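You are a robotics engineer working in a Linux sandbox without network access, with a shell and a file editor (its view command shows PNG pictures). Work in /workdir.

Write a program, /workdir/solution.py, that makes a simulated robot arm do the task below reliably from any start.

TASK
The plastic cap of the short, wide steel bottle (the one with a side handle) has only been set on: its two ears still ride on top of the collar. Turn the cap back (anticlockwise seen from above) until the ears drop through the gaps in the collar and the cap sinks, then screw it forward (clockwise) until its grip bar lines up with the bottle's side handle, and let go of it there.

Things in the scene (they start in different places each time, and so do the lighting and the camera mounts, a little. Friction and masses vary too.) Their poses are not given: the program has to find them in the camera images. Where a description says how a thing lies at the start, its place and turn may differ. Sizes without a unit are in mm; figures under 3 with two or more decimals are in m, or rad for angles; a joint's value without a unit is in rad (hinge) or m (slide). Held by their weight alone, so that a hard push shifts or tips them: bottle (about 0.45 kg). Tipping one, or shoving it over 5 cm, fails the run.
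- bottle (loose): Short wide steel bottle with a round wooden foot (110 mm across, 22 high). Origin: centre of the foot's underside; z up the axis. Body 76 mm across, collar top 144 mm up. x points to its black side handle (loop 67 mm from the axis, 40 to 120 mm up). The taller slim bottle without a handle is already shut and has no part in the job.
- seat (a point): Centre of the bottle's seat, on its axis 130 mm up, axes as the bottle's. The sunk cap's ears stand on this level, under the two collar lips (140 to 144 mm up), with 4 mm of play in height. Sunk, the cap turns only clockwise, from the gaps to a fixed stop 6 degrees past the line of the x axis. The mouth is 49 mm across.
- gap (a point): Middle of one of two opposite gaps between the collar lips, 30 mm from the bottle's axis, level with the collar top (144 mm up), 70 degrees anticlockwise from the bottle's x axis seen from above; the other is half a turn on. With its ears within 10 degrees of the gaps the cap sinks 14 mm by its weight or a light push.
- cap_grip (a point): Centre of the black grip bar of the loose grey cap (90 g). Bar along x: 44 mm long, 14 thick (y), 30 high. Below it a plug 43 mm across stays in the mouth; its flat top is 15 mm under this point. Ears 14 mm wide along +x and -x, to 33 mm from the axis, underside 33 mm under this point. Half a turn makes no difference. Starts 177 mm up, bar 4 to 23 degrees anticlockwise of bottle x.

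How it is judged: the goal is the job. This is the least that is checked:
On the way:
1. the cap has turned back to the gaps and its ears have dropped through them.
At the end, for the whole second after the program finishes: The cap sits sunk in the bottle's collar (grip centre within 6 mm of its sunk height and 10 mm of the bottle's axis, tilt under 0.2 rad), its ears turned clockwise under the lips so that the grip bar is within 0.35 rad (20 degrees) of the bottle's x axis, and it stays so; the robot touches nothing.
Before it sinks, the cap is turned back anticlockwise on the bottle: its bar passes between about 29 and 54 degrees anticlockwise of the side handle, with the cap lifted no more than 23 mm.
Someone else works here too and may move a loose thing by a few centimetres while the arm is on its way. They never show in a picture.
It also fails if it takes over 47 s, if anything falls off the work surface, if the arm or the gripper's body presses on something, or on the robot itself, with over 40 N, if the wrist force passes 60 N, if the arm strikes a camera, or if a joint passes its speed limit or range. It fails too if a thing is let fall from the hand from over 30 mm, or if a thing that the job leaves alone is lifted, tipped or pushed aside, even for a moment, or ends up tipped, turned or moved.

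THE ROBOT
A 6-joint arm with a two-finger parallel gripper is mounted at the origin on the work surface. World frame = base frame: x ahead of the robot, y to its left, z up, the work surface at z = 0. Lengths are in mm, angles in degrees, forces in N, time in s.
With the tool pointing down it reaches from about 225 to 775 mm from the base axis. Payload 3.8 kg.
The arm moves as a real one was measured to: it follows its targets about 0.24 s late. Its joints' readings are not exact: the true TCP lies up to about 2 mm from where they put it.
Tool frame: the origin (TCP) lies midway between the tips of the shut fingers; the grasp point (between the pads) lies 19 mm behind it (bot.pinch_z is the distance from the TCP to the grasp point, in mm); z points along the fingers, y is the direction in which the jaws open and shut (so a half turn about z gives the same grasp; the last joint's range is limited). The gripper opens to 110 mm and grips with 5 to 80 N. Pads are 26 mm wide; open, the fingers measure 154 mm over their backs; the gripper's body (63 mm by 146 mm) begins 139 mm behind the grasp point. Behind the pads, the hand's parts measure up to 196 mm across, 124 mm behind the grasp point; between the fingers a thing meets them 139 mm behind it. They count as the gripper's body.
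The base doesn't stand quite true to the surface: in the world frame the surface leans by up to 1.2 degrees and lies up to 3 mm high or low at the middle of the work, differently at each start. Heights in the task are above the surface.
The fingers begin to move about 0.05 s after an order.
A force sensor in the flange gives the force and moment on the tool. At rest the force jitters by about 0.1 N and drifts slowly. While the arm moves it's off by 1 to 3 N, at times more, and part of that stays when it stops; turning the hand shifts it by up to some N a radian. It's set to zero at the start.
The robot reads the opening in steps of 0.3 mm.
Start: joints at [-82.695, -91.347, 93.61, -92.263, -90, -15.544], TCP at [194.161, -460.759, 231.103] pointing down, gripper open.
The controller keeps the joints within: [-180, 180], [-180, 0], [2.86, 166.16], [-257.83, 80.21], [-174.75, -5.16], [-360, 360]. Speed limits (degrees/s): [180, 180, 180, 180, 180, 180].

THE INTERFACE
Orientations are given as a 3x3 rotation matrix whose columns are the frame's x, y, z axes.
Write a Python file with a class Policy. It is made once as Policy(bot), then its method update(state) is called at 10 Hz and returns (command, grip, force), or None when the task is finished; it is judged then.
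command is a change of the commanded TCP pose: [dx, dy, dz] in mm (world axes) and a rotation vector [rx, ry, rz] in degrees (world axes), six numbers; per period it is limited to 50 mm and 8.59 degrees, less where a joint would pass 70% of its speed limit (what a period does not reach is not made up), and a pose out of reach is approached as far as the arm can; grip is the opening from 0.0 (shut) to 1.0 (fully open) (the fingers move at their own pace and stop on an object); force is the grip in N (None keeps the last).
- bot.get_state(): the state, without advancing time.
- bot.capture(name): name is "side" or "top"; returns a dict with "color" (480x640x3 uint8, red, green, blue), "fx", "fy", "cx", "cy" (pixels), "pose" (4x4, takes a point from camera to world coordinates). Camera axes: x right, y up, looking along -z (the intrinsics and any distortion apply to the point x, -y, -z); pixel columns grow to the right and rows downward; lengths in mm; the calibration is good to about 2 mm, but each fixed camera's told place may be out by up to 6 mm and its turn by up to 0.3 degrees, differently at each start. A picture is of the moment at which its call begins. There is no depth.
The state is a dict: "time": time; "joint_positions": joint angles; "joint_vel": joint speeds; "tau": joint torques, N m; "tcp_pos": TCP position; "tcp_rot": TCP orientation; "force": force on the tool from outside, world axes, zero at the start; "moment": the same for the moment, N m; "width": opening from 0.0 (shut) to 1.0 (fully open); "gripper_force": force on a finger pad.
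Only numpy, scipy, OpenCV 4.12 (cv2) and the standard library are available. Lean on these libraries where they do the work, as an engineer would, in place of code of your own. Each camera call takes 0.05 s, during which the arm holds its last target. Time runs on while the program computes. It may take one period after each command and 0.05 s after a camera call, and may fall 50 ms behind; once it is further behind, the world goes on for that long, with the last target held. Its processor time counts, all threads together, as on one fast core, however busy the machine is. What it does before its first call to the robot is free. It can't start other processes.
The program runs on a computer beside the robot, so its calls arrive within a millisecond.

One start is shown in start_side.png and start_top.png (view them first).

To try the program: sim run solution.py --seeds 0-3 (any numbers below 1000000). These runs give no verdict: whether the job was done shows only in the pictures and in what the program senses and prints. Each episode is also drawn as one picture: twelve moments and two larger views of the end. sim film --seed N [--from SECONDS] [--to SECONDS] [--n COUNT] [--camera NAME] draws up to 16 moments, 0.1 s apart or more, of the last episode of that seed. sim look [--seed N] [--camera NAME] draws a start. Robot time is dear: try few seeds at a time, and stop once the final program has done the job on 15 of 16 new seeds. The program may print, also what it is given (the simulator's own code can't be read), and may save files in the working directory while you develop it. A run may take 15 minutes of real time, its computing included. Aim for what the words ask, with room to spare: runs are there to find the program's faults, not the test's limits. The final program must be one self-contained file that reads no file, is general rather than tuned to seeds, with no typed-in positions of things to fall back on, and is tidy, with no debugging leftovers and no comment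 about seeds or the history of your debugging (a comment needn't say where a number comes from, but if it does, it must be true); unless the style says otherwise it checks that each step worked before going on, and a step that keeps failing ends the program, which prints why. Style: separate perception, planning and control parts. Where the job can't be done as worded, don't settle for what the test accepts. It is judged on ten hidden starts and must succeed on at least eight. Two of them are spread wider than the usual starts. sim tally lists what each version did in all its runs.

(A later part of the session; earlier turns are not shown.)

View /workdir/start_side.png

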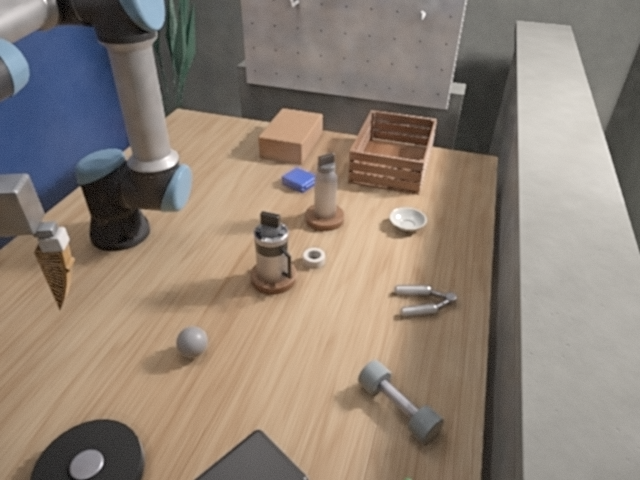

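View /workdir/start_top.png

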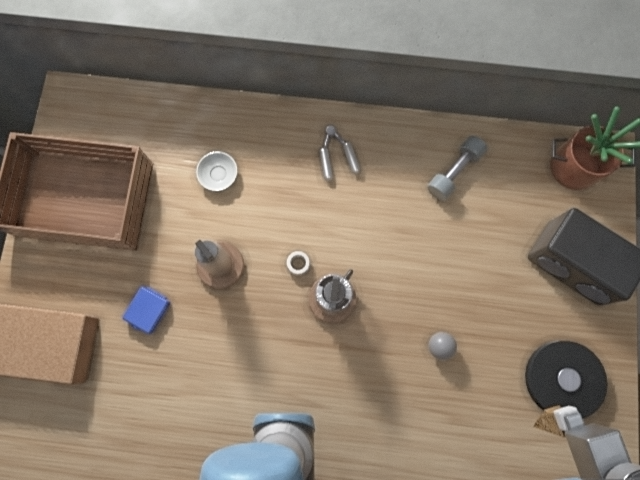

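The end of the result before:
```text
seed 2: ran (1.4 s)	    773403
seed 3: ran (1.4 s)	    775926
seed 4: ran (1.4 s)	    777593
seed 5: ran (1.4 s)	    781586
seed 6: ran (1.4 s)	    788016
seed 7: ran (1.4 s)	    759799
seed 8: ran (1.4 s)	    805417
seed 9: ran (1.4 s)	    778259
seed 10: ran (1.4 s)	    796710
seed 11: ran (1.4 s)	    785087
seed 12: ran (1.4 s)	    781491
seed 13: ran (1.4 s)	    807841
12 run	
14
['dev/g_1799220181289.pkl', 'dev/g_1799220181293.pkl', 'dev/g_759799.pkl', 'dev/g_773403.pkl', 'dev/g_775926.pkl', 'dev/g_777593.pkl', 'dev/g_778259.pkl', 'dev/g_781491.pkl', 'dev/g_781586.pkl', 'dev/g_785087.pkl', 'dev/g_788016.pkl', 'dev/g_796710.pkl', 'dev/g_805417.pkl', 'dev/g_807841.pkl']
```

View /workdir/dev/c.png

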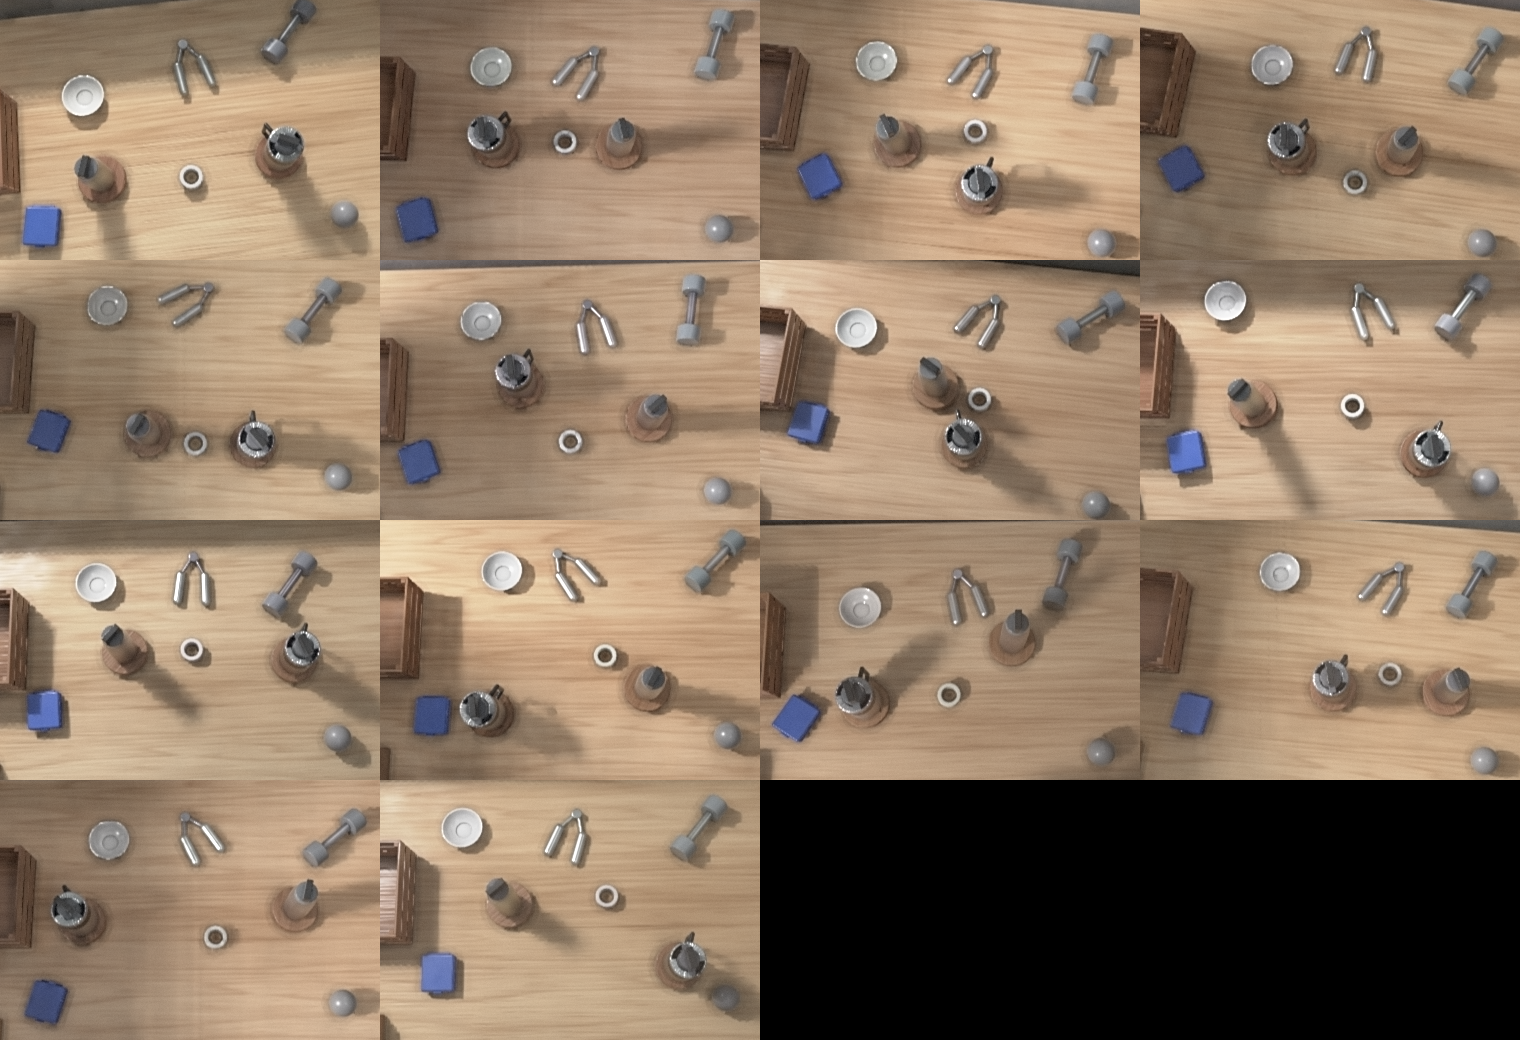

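```bash
cd /workdir; cat > dev/common.py <<'E'
import cv2,numpy as np,pickle,glob
fs=sorted(glob.glob('/workdir/dev/g_*.pkl'))
D=[pickle.load(open(f,'rb')) for f in fs]
px=[(285,144),(486,133),(980,183),(1288,139),(256,438),(514,372),(963,437),(1432,449),(302,648),(478,709),(854,693),(1331,678),(70,909),(687,958)]
def proj(c,P):
    q=(np.asarray(P,float)-c['pose'][:3,3])@c['pose'][:3,:3]
    return np.stack([c['cx']+c['fx']*q[...,0]/-q[...,2],c['cy']+c['fy']*q[...,1]/q[...,2]],-1)
def back(c,u,v,z):
    d=c['pose'][:3,:3]@np.array([(u-c['cx'])/c['fx'],-(v-c['cy'])/c['fy'],-1]);o=c['pose'][:3,3]
    return o+d*(z-o[2])/d[2]
XY=[back(d['top'],u%380+100,v%260+100,144)[:2] for d,(u,v) in zip(D,px)]
E
cat > dev/crops.py <<'E'
from common import *
for n,(w,h,k) in dict(top=(36,36,5),side=(36,56,5)).items():
    im=[]
    for d,p in zip(D,XY):
        u,v=proj(d[n],[*p,100]).astype(int)
        im.append(cv2.resize(d[n]['color'][v-h:v+h,u-w:u+w,::-1],None,fx=k,fy=k,interpolation=cv2.INTER_CUBIC))
    im.append(im[0]*0)
    cv2.imwrite(f'/workdir/dev/c_{n}.png',np.vstack([np.hstack(im[i:i+5]) for i in range(0,15,5)]))
print(np.round(XY))
E
python3 dev/crops.py
```

View /workdir/dev/c_top.png

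View /workdir/dev/c_side.png

```text
[[ 522. -166.]
 [ 554.  216.]
 [ 456.  -21.]
 [ 520.  146.]
 [ 441. -110.]
 [ 630.  148.]
 [ 481.   15.]
 [ 428. -159.]
 [ 557. -215.]
 [ 414.  249.]
 [ 494.  227.]
 [ 505.   56.]
 [ 571.  299.]
 [ 456. -194.]]
```

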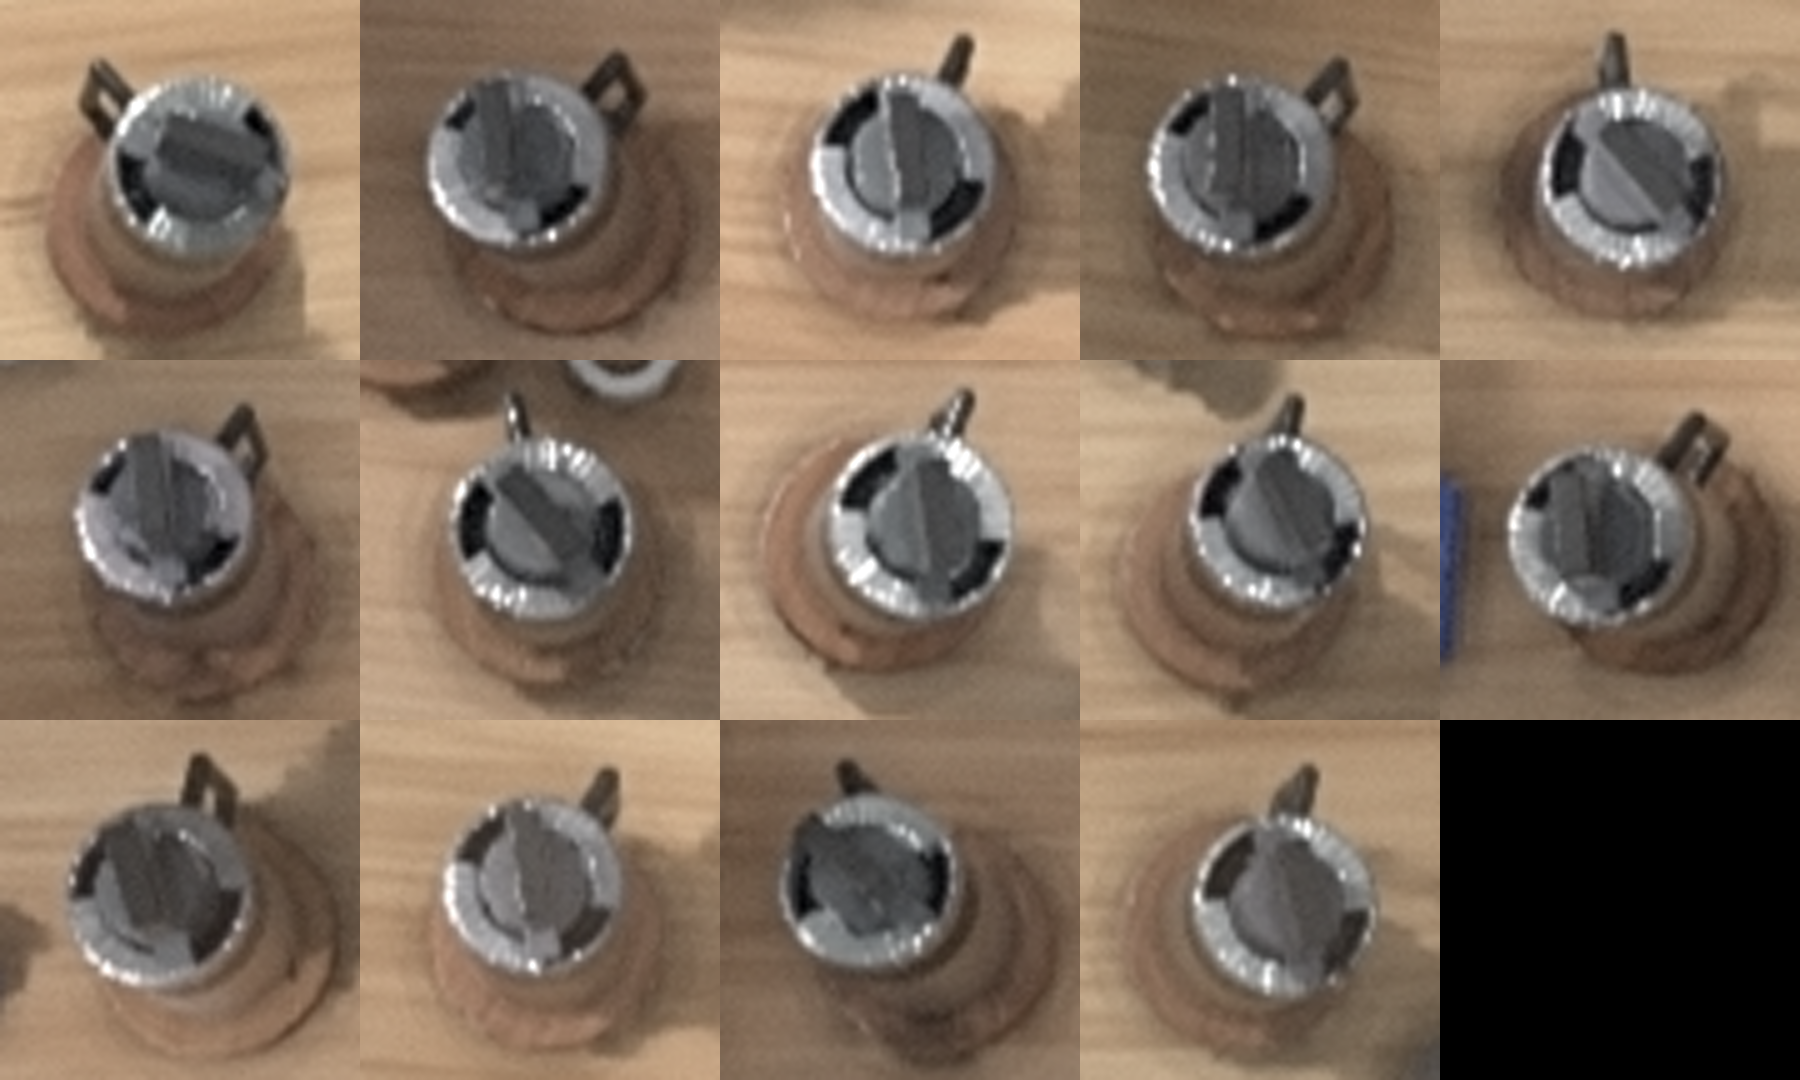

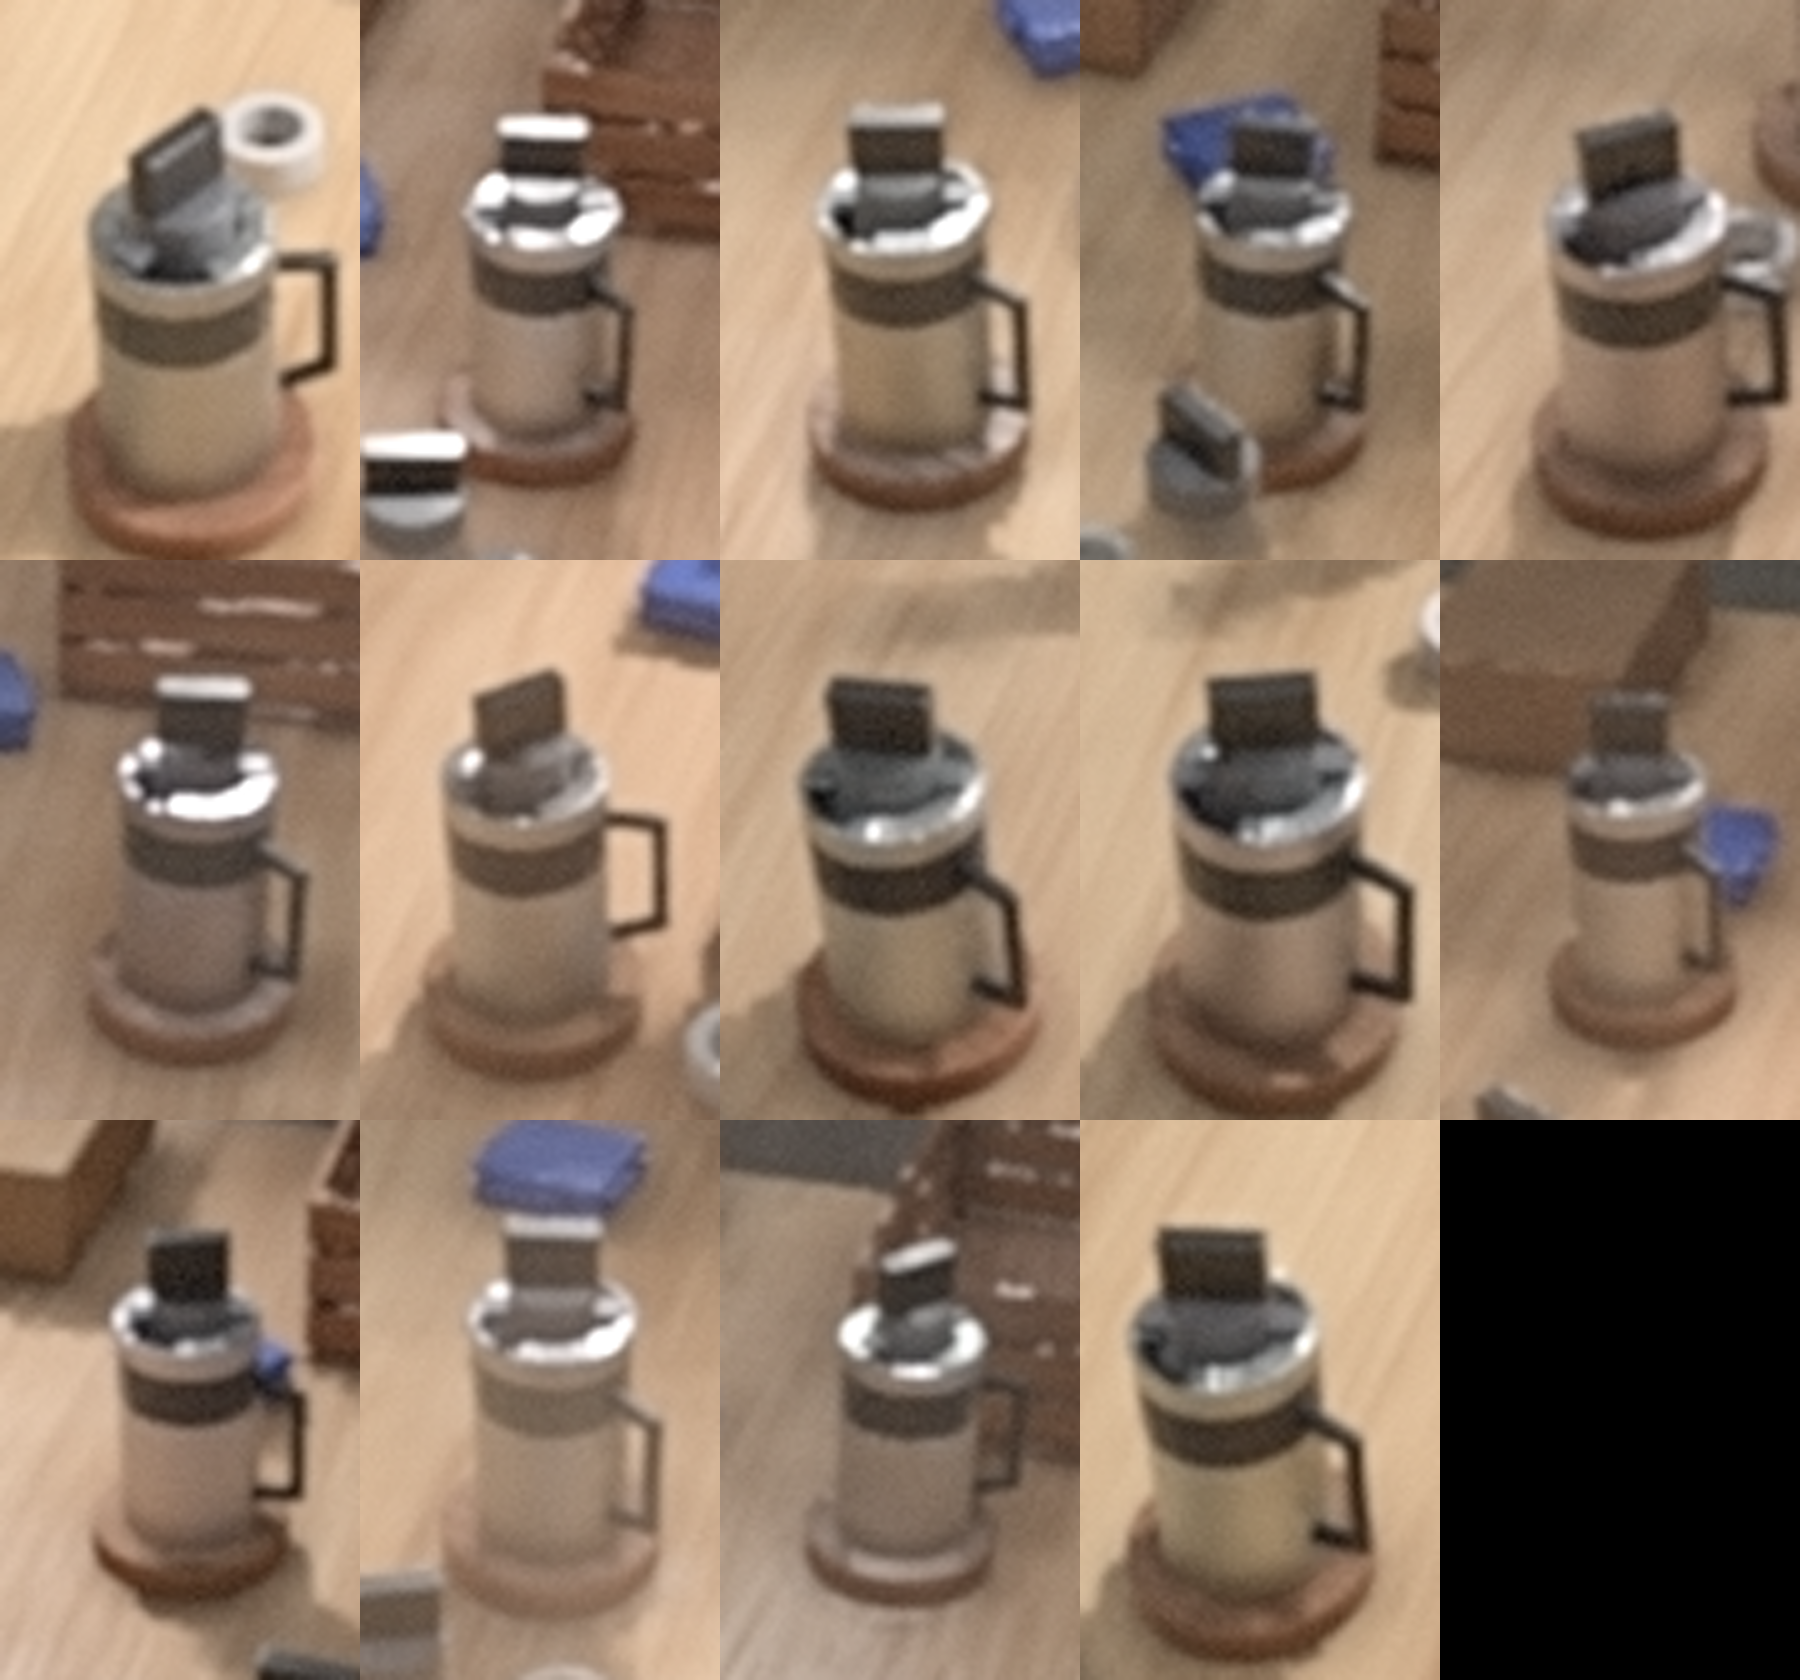

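```bash
cd /workdir; cat > dev/ortho.py <<'E'
from common import *
rows=[]
for z in (120,144,192):
    im=[]
    for d,p in list(zip(D,XY))[:5]:
        g=np.arange(-80,80,.45)
        X,Y=np.meshgrid(g,-g)
        uv=proj(d['top'],np.stack([X+p[0],Y+p[1],X*0+z],-1)).astype(np.float32)
        a=cv2.remap(d['top']['color'][...,::-1].copy(),uv[...,0],uv[...,1],cv2.INTER_CUBIC)
        c=len(g)//2
        for t in range(0,360,10):
            e=np.array([np.cos(np.radians(t)),-np.sin(np.radians(t))])
            cv2.line(a,tuple((c+e*165).astype(int)),tuple((c+e*(150 if t%30==0 else 160)).astype(int)),(0,255,0),1)
        cv2.circle(a,(c,c),2,(0,0,255),-1);cv2.circle(a,(c,c),int(38/.45),(0,0,255),1)
        im.append(a)
    rows.append(np.hstack(im))
cv2.imwrite('/workdir/dev/c.png',np.vstack(rows))
E
python3 dev/ortho.py
```

View /workdir/dev/c.png

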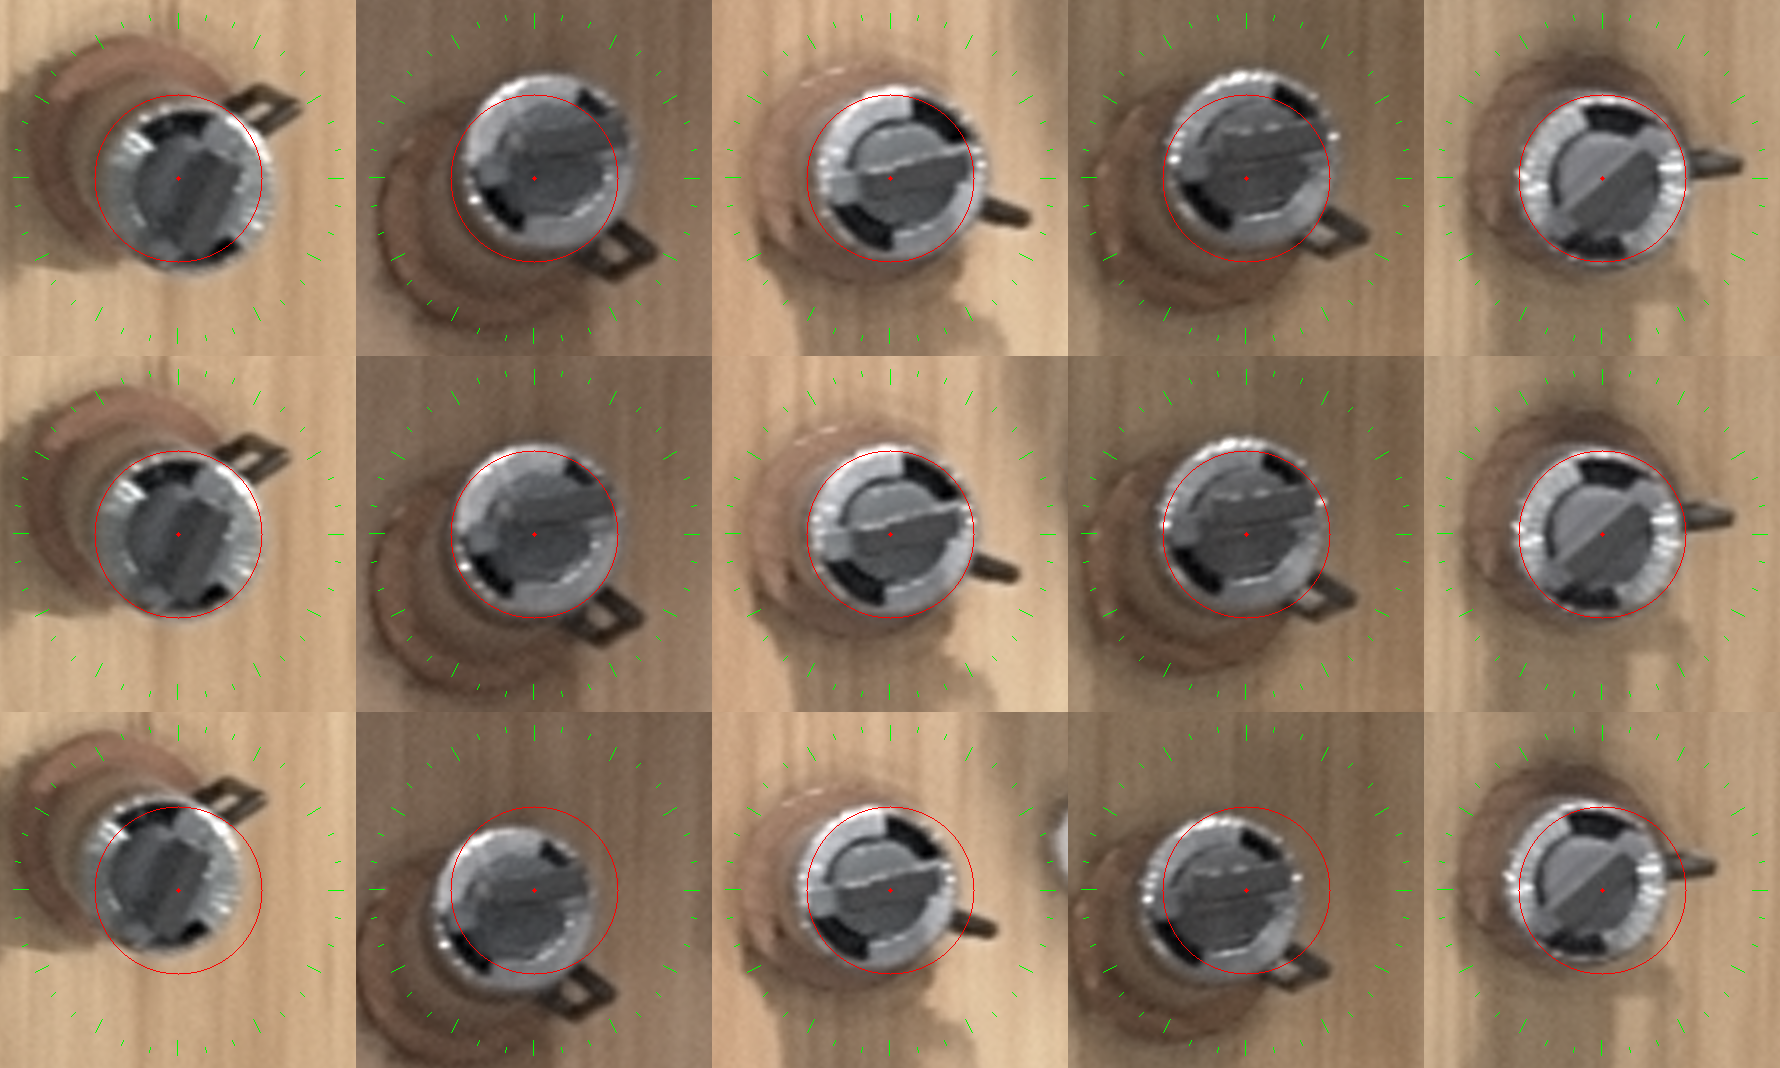

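```bash
cd /workdir; cat > dev/perc.py <<'E'
from dataclasses import dataclass, replace

import cv2
import numpy as np
from scipy import ndimage, optimize
from scipy.spatial.transform import Rotation

# ----------------------------------------------------------------------------
# Geometry (mm and degrees; heights above the underside of the bottle's foot)
# ----------------------------------------------------------------------------
FOOT_R, FOOT_TOP = 55.0, 22.0
BODY_R = 38.0
BAND_Z = (100.0, 126.0)          # dark band round the body
COLLAR_R, COLLAR_TOP, SEAT_Z = 39.5, 144.0, 130.0
MOUTH_R, GAP_OUTER_R = 24.5, 35.0
GAP_ANGLE, GAP_HALF_ANGLE = 70.0, 27.0
HANDLE_R, HANDLE_Z = 63.0, (44.0, 116.0)     # centre line of the loop
PLUG_R, PLUG_TOP = 21.5, 162.0   # the cap's heights are for ears riding on the collar
BAR_HALF_LENGTH, BAR_HALF_THICK, BAR_TOP = 22.0, 7.0, 192.0
EAR_R, EAR_TOP = 33.0, 150.0
SINK = 14.0


def rot_z(angle):
    c, s = np.cos(np.radians(angle)), np.sin(np.radians(angle))
    return np.array([[c, -s, 0.0], [s, c, 0.0], [0.0, 0.0, 1.0]])


def wrap(angle, period=360.0):
    return (angle + period / 2) % period - period / 2


@dataclass(frozen=True)
class Bottle:
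    """Pose of the bottle and of its cap."""
    x: float
    y: float
    z: float = 0.0
    yaw: float = 0.0     # direction of the side handle
    bar: float = 0.0     # grip bar, anticlockwise of the handle
    sunk: float = 0.0    # how far the cap is below its place on top of the collar

    @property
    def origin(self):
        return np.array([self.x, self.y, self.z])


# ----------------------------------------------------------------------------
# Perception
# ----------------------------------------------------------------------------
class View:
    """One calibrated picture, as log brightness and warmth (log of red over blue)."""

    def __init__(self, shot):
        pose = np.asarray(shot["pose"], float)
        self.rot, self.eye = pose[:3, :3], pose[:3, 3]
        self.focal = np.array([shot["fx"], -shot["fy"]])
        self.centre = np.array([shot["cx"], shot["cy"]])
        rgb = cv2.GaussianBlur(shot["color"].astype(np.float32), (0, 0), 0.6) + 12.0
        self.sharp = cv2.merge([cv2.log(cv2.cvtColor(rgb, cv2.COLOR_RGB2GRAY)),
                                2.0 * cv2.log(rgb[..., 0] / rgb[..., 2])])
        self.soft = cv2.GaussianBlur(self.sharp, (0, 0), 1.2)

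    def project(self, points):
        local = (points - self.eye) @ self.rot
        return self.centre + self.focal * local[..., :2] / -local[..., 2:]

    def sample(self, pixels, coarse):
        image = self.soft if coarse else self.sharp
        return cv2.remap(image, pixels.astype(np.float32), None, cv2.INTER_CUBIC,
                         borderMode=cv2.BORDER_REPLICATE)

    def looks_down(self):
        return self.rot[2, 2] > 0.85


BRIGHTER, WARMER, DIFFERENT, DARK_LINE = range(4)


def arc(radius, z, start, stop, step=8.0):
    angles = np.radians(np.linspace(start, stop, int(abs(stop - start) / step) + 2))
    return np.stack([radius * np.cos(angles), radius * np.sin(angles), np.full_like(angles, z)], 1)


def line(start, stop, step=4.0):
    return np.linspace(start, stop, int(np.linalg.norm(np.subtract(stop, start)) / step) + 2)


def round_outlines(view, facing):
    """Outlines that don't depend on the bottle's turn, as (polyline, kind, weight).

    BRIGHTER and WARMER say what the picture is like on the right of the polyline.
    `facing` is the bearing of the camera from the bottle.
    """
    if view.looks_down():
        return [(arc(COLLAR_R, COLLAR_TOP, 0, 360), WARMER, 1.5),
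                (arc(MOUTH_R, COLLAR_TOP, 0, 360, 15), BRIGHTER, 0.7)]
    near = (facing - 65, facing + 65)
    left, right = (rot_z(facing + side)[:, 0] * BODY_R for side in (-90, 90))
    low, high = ([0, 0, z] for z in BAND_Z)
    return [(arc(BODY_R, BAND_Z[0], *near, 6), BRIGHTER, 1.0),
            (arc(BODY_R, BAND_Z[1], *near[::-1], 6), BRIGHTER, 1.0),
            (line(left + high, left + low), BRIGHTER, 1.5),
            (line(right + low, right + high), BRIGHTER, 1.5),
            (arc(COLLAR_R, COLLAR_TOP, facing + 90, facing + 270), WARMER, 0.7),
            (arc(FOOT_R, 0.0, facing - 75, facing + 75, 6), BRIGHTER, 0.7)]


def handle_outlines(view):
    """Outlines that show the bottle's turn: the handle and, from above, the gaps."""
    low, high = HANDLE_Z
    outlines = [(line([BODY_R + 6, 0, z], [HANDLE_R, 0, z], 2.5), DARK_LINE, 1.5) for z in HANDLE_Z]
    if not view.looks_down():
        return outlines + [(line([HANDLE_R, 0, low], [HANDLE_R, 0, high]), DARK_LINE, 1.5)]
    for gap in (GAP_ANGLE, GAP_ANGLE + 180):
        spoke = line([MOUTH_R + 2, 0, COLLAR_TOP], [GAP_OUTER_R - 1, 0, COLLAR_TOP], 2.0)
        outlines += [(spoke @ rot_z(gap - GAP_HALF_ANGLE).T, BRIGHTER, 1.0),
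                     (spoke[::-1] @ rot_z(gap + GAP_HALF_ANGLE).T, BRIGHTER, 1.0),
                     (arc(GAP_OUTER_R, COLLAR_TOP, gap - 22, gap + 22), BRIGHTER, 1.0)]
    return outlines


def bar_outlines():
    """The edges of the grip bar, in the cap's frame."""
    corners = [np.array([sx * BAR_HALF_LENGTH, sy * BAR_HALF_THICK, 0.0])
               for sx, sy in ((1, 1), (-1, 1), (-1, -1), (1, -1))]
    top, foot = np.array([0, 0, BAR_TOP]), np.array([0, 0, PLUG_TOP])
    outlines = []
    for a, b in zip(corners, corners[1:] + corners[:1]):
        outlines += [(line(a + top, b + top), DIFFERENT, 0.7),
                     (line(a + foot, b + foot), DIFFERENT, 0.7),
                     (line(a + foot, a + top), DIFFERENT, 0.7)]
    return outlines


def hidden(points, eye, bottle):
    """Which of these points the bottle itself hides from the eye (all in its frame)."""
    rays = eye - points
    rays /= np.linalg.norm(rays, axis=1, keepdims=True)
    along = np.concatenate([np.arange(2.0, 20.0, 2.0), np.arange(20.0, 180.0, 6.0)])
    p = points[:, None] + rays[:, None] * along[:, None]
    radius, z = np.hypot(p[..., 0], p[..., 1]), p[..., 2]
    cap = np.abs(p @ rot_z(bottle.bar))
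    cap_z = z + bottle.sunk
    strip = cap[..., 1] < BAR_HALF_THICK - 0.2
    solid = ((radius < BODY_R - 0.5) & (z < COLLAR_TOP - 0.5)
             | (radius < PLUG_R) & (cap_z < PLUG_TOP - 0.2)
             | strip & (cap[..., 0] < BAR_HALF_LENGTH - 0.2) & (cap_z < BAR_TOP - 0.2)
             | strip & (cap[..., 0] < EAR_R) & (cap_z < EAR_TOP))
    return solid.any(axis=1)


class Template:
    """The outlines of the bottle that one view shows, good for poses near a given one."""

    def __init__(self, view, bottle, parts=("round", "handle", "bar")):
        self.view = view
        eye = (view.eye - bottle.origin) @ rot_z(bottle.yaw)
        outlines = {"round": lambda: round_outlines(view, np.degrees(np.arctan2(eye[1], eye[0]))),
                    "handle": lambda: handle_outlines(view), "bar": bar_outlines}
        rows = [(a, b, kind, weight, part == "bar")
                for part in parts for points, kind, weight in outlines[part]()
                for a, b in zip(points[:-1], points[1:])]
        start, stop, kind, weight, on_cap = (np.array(column) for column in zip(*rows))
        self.ends, self.on_cap = np.stack([start, stop]), on_cap
        seen = ~hidden(self.shape(bottle).mean(axis=0), eye, bottle)
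        self.ends, self.on_cap = self.ends[:, seen], on_cap[seen]
        self.kind, self.weight = kind[seen], weight[seen]
        # An edge seen end on says nothing.
        first, second = view.project(self.shape(bottle) @ rot_z(bottle.yaw).T + bottle.origin)
        self.weight = self.weight * np.minimum(np.linalg.norm(second - first, axis=1), 1.0)

    def shape(self, bottle):
        moved = self.ends @ rot_z(bottle.bar).T - [0.0, 0.0, bottle.sunk]
        return np.where(self.on_cap[:, None], moved, self.ends)

    def evidence(self, bottle, shifts=None, coarse=False):
        """Summed support for the outlines at this pose, or at each shifted copy of it."""
        ends = self.shape(bottle) @ rot_z(bottle.yaw).T + bottle.origin
        first, second = self.view.project(ends)
        right = (second - first)[:, ::-1] * [-1.0, 1.0]
        right /= np.linalg.norm(right, axis=1, keepdims=True) + 1e-9
        is_line = self.kind == DARK_LINE
        right *= np.where(is_line, 3.0, 2.0 if coarse else 1.0)[:, None]
        if shifts is None:
            at = (first + second)[None] / 2
        else:
            at = self.view.project(ends.mean(axis=0) + shifts[:, None])
        on_right, on_left = (self.view.sample(at + side * right, coarse) for side in (1, -1))
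        step = on_right - on_left
        contrast = np.where(self.kind == WARMER, step[..., 1], step[..., 0])
        contrast = np.where(self.kind == DIFFERENT, np.linalg.norm(step, axis=-1), contrast)
        if is_line.any():
            middle = self.view.sample(at, coarse)
            ridge = (on_right + on_left) / 2 - middle
            contrast = np.where(is_line, ridge.mean(axis=-1) + 0.5 * ridge[..., 0] - 0.3 * np.abs(step[..., 0]), contrast)
        total = (contrast / (np.abs(contrast) + 0.3)) @ self.weight
        return total[0] if shifts is None else total

    def quality(self, bottle):
        return self.evidence(bottle) / self.weight.sum()


def grid(xs, ys):
    x, y = np.meshgrid(xs, ys, indexing="ij")
    return np.stack([x.ravel(), y.ravel(), np.zeros(x.size)], 1)


def slide(view, bottle, reach, step, parts, coarse=False):
    """The best of the poses on a grid round this one."""
    offsets = np.arange(-reach, reach + step / 2, step)
    shifts = grid(offsets, offsets)
    best = shifts[np.argmax(Template(view, bottle, parts).evidence(bottle, shifts, coarse))]
    return replace(bottle, x=bottle.x + best[0], y=bottle.y + best[1])


def sweep(views, poses, field, values, part):
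    """Set one field of all poses to the value that the views together support best."""
    def support(value):
        trials = [replace(pose, **{field: value}) for pose in poses]
        return sum(Template(view, trial, (part,)).evidence(trial) for view, trial in zip(views, trials))
    best = max(values, key=support)
    return [replace(pose, **{field: best}) for pose in poses]


def polish(views, poses):
    """Refine the poses: each view has its own place (the cameras disagree), all share the turns."""
    templates = [Template(view, pose) for view, pose in zip(views, poses)]

    def changed(delta):
        return [replace(pose, yaw=pose.yaw + delta[0], bar=pose.bar + delta[1],
                        x=pose.x + dx, y=pose.y + dy)
                for pose, (dx, dy) in zip(poses, delta[2:].reshape(-1, 2))]

    count = 2 + 2 * len(views)
    fit = optimize.minimize(
        lambda delta: -sum(t.evidence(pose) for t, pose in zip(templates, changed(delta))),
        np.zeros(count), method="Nelder-Mead",
        options={"initial_simplex": np.vstack([np.zeros(count), 2.0 * np.eye(count)]),
                 "xatol": 0.15, "fatol": 0.05, "maxfev": 250})
    return changed(fit.x)


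def candidates(top, side, count=4):
    """Places within the arm's reach where both views show something like the bottle."""
    step = 5.0
    xs, ys = np.arange(225.0, 776.0, step), np.arange(-480.0, 481.0, step)
    maps = []
    for view in (top, side):
        strips = []
        for strip in np.array_split(ys, 6):
            middle = Bottle(xs.mean(), strip.mean())
            template = Template(view, middle, ("round",))
            support = template.evidence(middle, grid(xs, strip) - middle.origin, coarse=True)
            strips.append(support.reshape(len(xs), -1) / template.weight.sum())
        maps.append(np.hstack(strips))
    both = maps[0] + ndimage.maximum_filter(maps[1], size=(9, 13))
    peaks = np.argwhere(both == ndimage.maximum_filter(both, size=11))
    peaks = sorted(peaks, key=lambda peak: -both[tuple(peak)])[:count]
    print([round(both[tuple(p)],2) for p in peaks],end=' ')
    return [Bottle(xs[i], ys[j]) for i, j in peaks]


def fit_both(top, side, guess):
    views = (top, side)
    poses = [slide(top, guess, 6, 1.5, ("round",)),
             slide(side, slide(side, guess, 36, 4, ("round",), True), 6, 1.5, ("round",))]
    poses = sweep(views, poses, "yaw", np.arange(-180.0, 180.0, 6.0), "handle")
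    poses = sweep(views, poses, "bar", np.arange(-60.0, 120.0, 7.5), "bar")
    return polish(views, poses)
E
cat > dev/t1.py <<'E'
from common import *
import time,perc
from perc import *
cv2.setNumThreads(1)
def draw(shot,view,b,w,h,k=5):
    u,v=view.project(b.origin+[0,0,100]).astype(int)
    a=cv2.resize(shot['color'][v-h:v+h,u-w:u+w,::-1],None,fx=k,fy=k,interpolation=cv2.INTER_CUBIC)
    t=Template(view,b)
    P=view.project(t.shape(b).mean(0)@rot_z(b.yaw).T+b.origin)
    for p,kd in zip(P,t.kind):
        q=(p-[u-w,v-h]+.5)*k-.5
        cv2.circle(a,tuple(np.round(q).astype(int)),1,[(0,255,0),(255,0,0),(0,255,255),(0,0,255)][kd],-1)
    return a
if __name__=='__main__':
  A=[];B=[];R=[]
  for d,p in zip(D,XY):
    t0=time.process_time()
    top,side=View(d['top']),View(d['side'])
    c=candidates(top,side);t1=time.process_time()
    ps=fit_both(top,side,c[0]);t2=time.process_time()
    R.append(ps)
    q=[Template(v,b,(part,)).quality(b) for v,b in zip((top,side),ps) for part in ('round','handle','bar')]
    print(np.round(ps[0].origin[:2]-p),np.round(ps[1].origin-ps[0].origin)[:2],'yaw %.1f bar %.1f'%(ps[0].yaw,ps[0].bar),np.round(q,2),'%.2f %.2f'%(t1-t0,t2-t1))
    A.append(draw(d['top'],top,ps[0],36,36));B.append(draw(d['side'],side,ps[1],36,56))
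  pickle.dump(R,open('/workdir/dev/fits.pk','wb'))
  for n,im in (('top',A),('side',B)):
    im.append(im[0]*0)
    cv2.imwrite(f'/workdir/dev/c_{n}.png',np.vstack([np.hstack(im[i:i+5]) for i in range(0,15,5)]))
E
OMP_NUM_THREADS=1 python3 dev/t1.py | sed 's/np.float64//g'
```

View /workdir/dev/c_top.png

View /workdir/dev/c_side.png

```text
[(0.98), (0.79), (0.53), (0.44)] 
Traceback (most recent call last):
  File "/workdir/dev/t1.py", line 20, in <module>
    ps=fit_both(top,side,c[0]);t2=time.process_time()
  File "/workdir/dev/perc.py", line 268, in fit_both
    poses = sweep(views, poses, "yaw", np.arange(-180.0, 180.0, 6.0), "handle")
  File "/workdir/dev/perc.py", line 222, in sweep
    best = max(values, key=support)
  File "/workdir/dev/perc.py", line 221, in support
    return sum(Template(view, trial, (part,)).evidence(trial) for view, trial in zip(views, trials))
  File "/workdir/dev/perc.py", line 221, in <genexpr>
    return sum(Template(view, trial, (part,)).evidence(trial) for view, trial in zip(views, trials))
               ~~~~~~~~~~~~~~~~~~~~~~~~~~~~~~~~~~~~~~~^^^^^^^
  File "/workdir/dev/perc.py", line 189, in evidence
    on_right, on_left = (self.view.sample(at + side * right, coarse) for side in (1, -1))
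    ^^^^^^^^^^^^^^^^^
  File "/workdir/dev/perc.py", line 189, in <genexpr>
    on_right, on_left = (self.view.sample(at + side * right, coarse) for side in (1, -1))
                         ~~~~~~~~~~~~~~~~^^^^^^^^^^^^^^^^^^^^^^^^^^^
  File "/workdir/dev/perc.py", line 70, in sample
    return cv2.remap(image, pixels.astype(np.float32), None, cv2.INTER_CUBIC,
           ~~~~~~~~~^^^^^^^^^^^^^^^^^^^^^^^^^^^^^^^^^^^^^^^^^^^^^^^^^^^^^^^^^
cv2.error: OpenCV(4.12.0) /io/opencv/modules/imgproc/src/imgwarp.cpp:1703: error: (-215:Assertion failed) !_map1.empty() in function 'remap'
```

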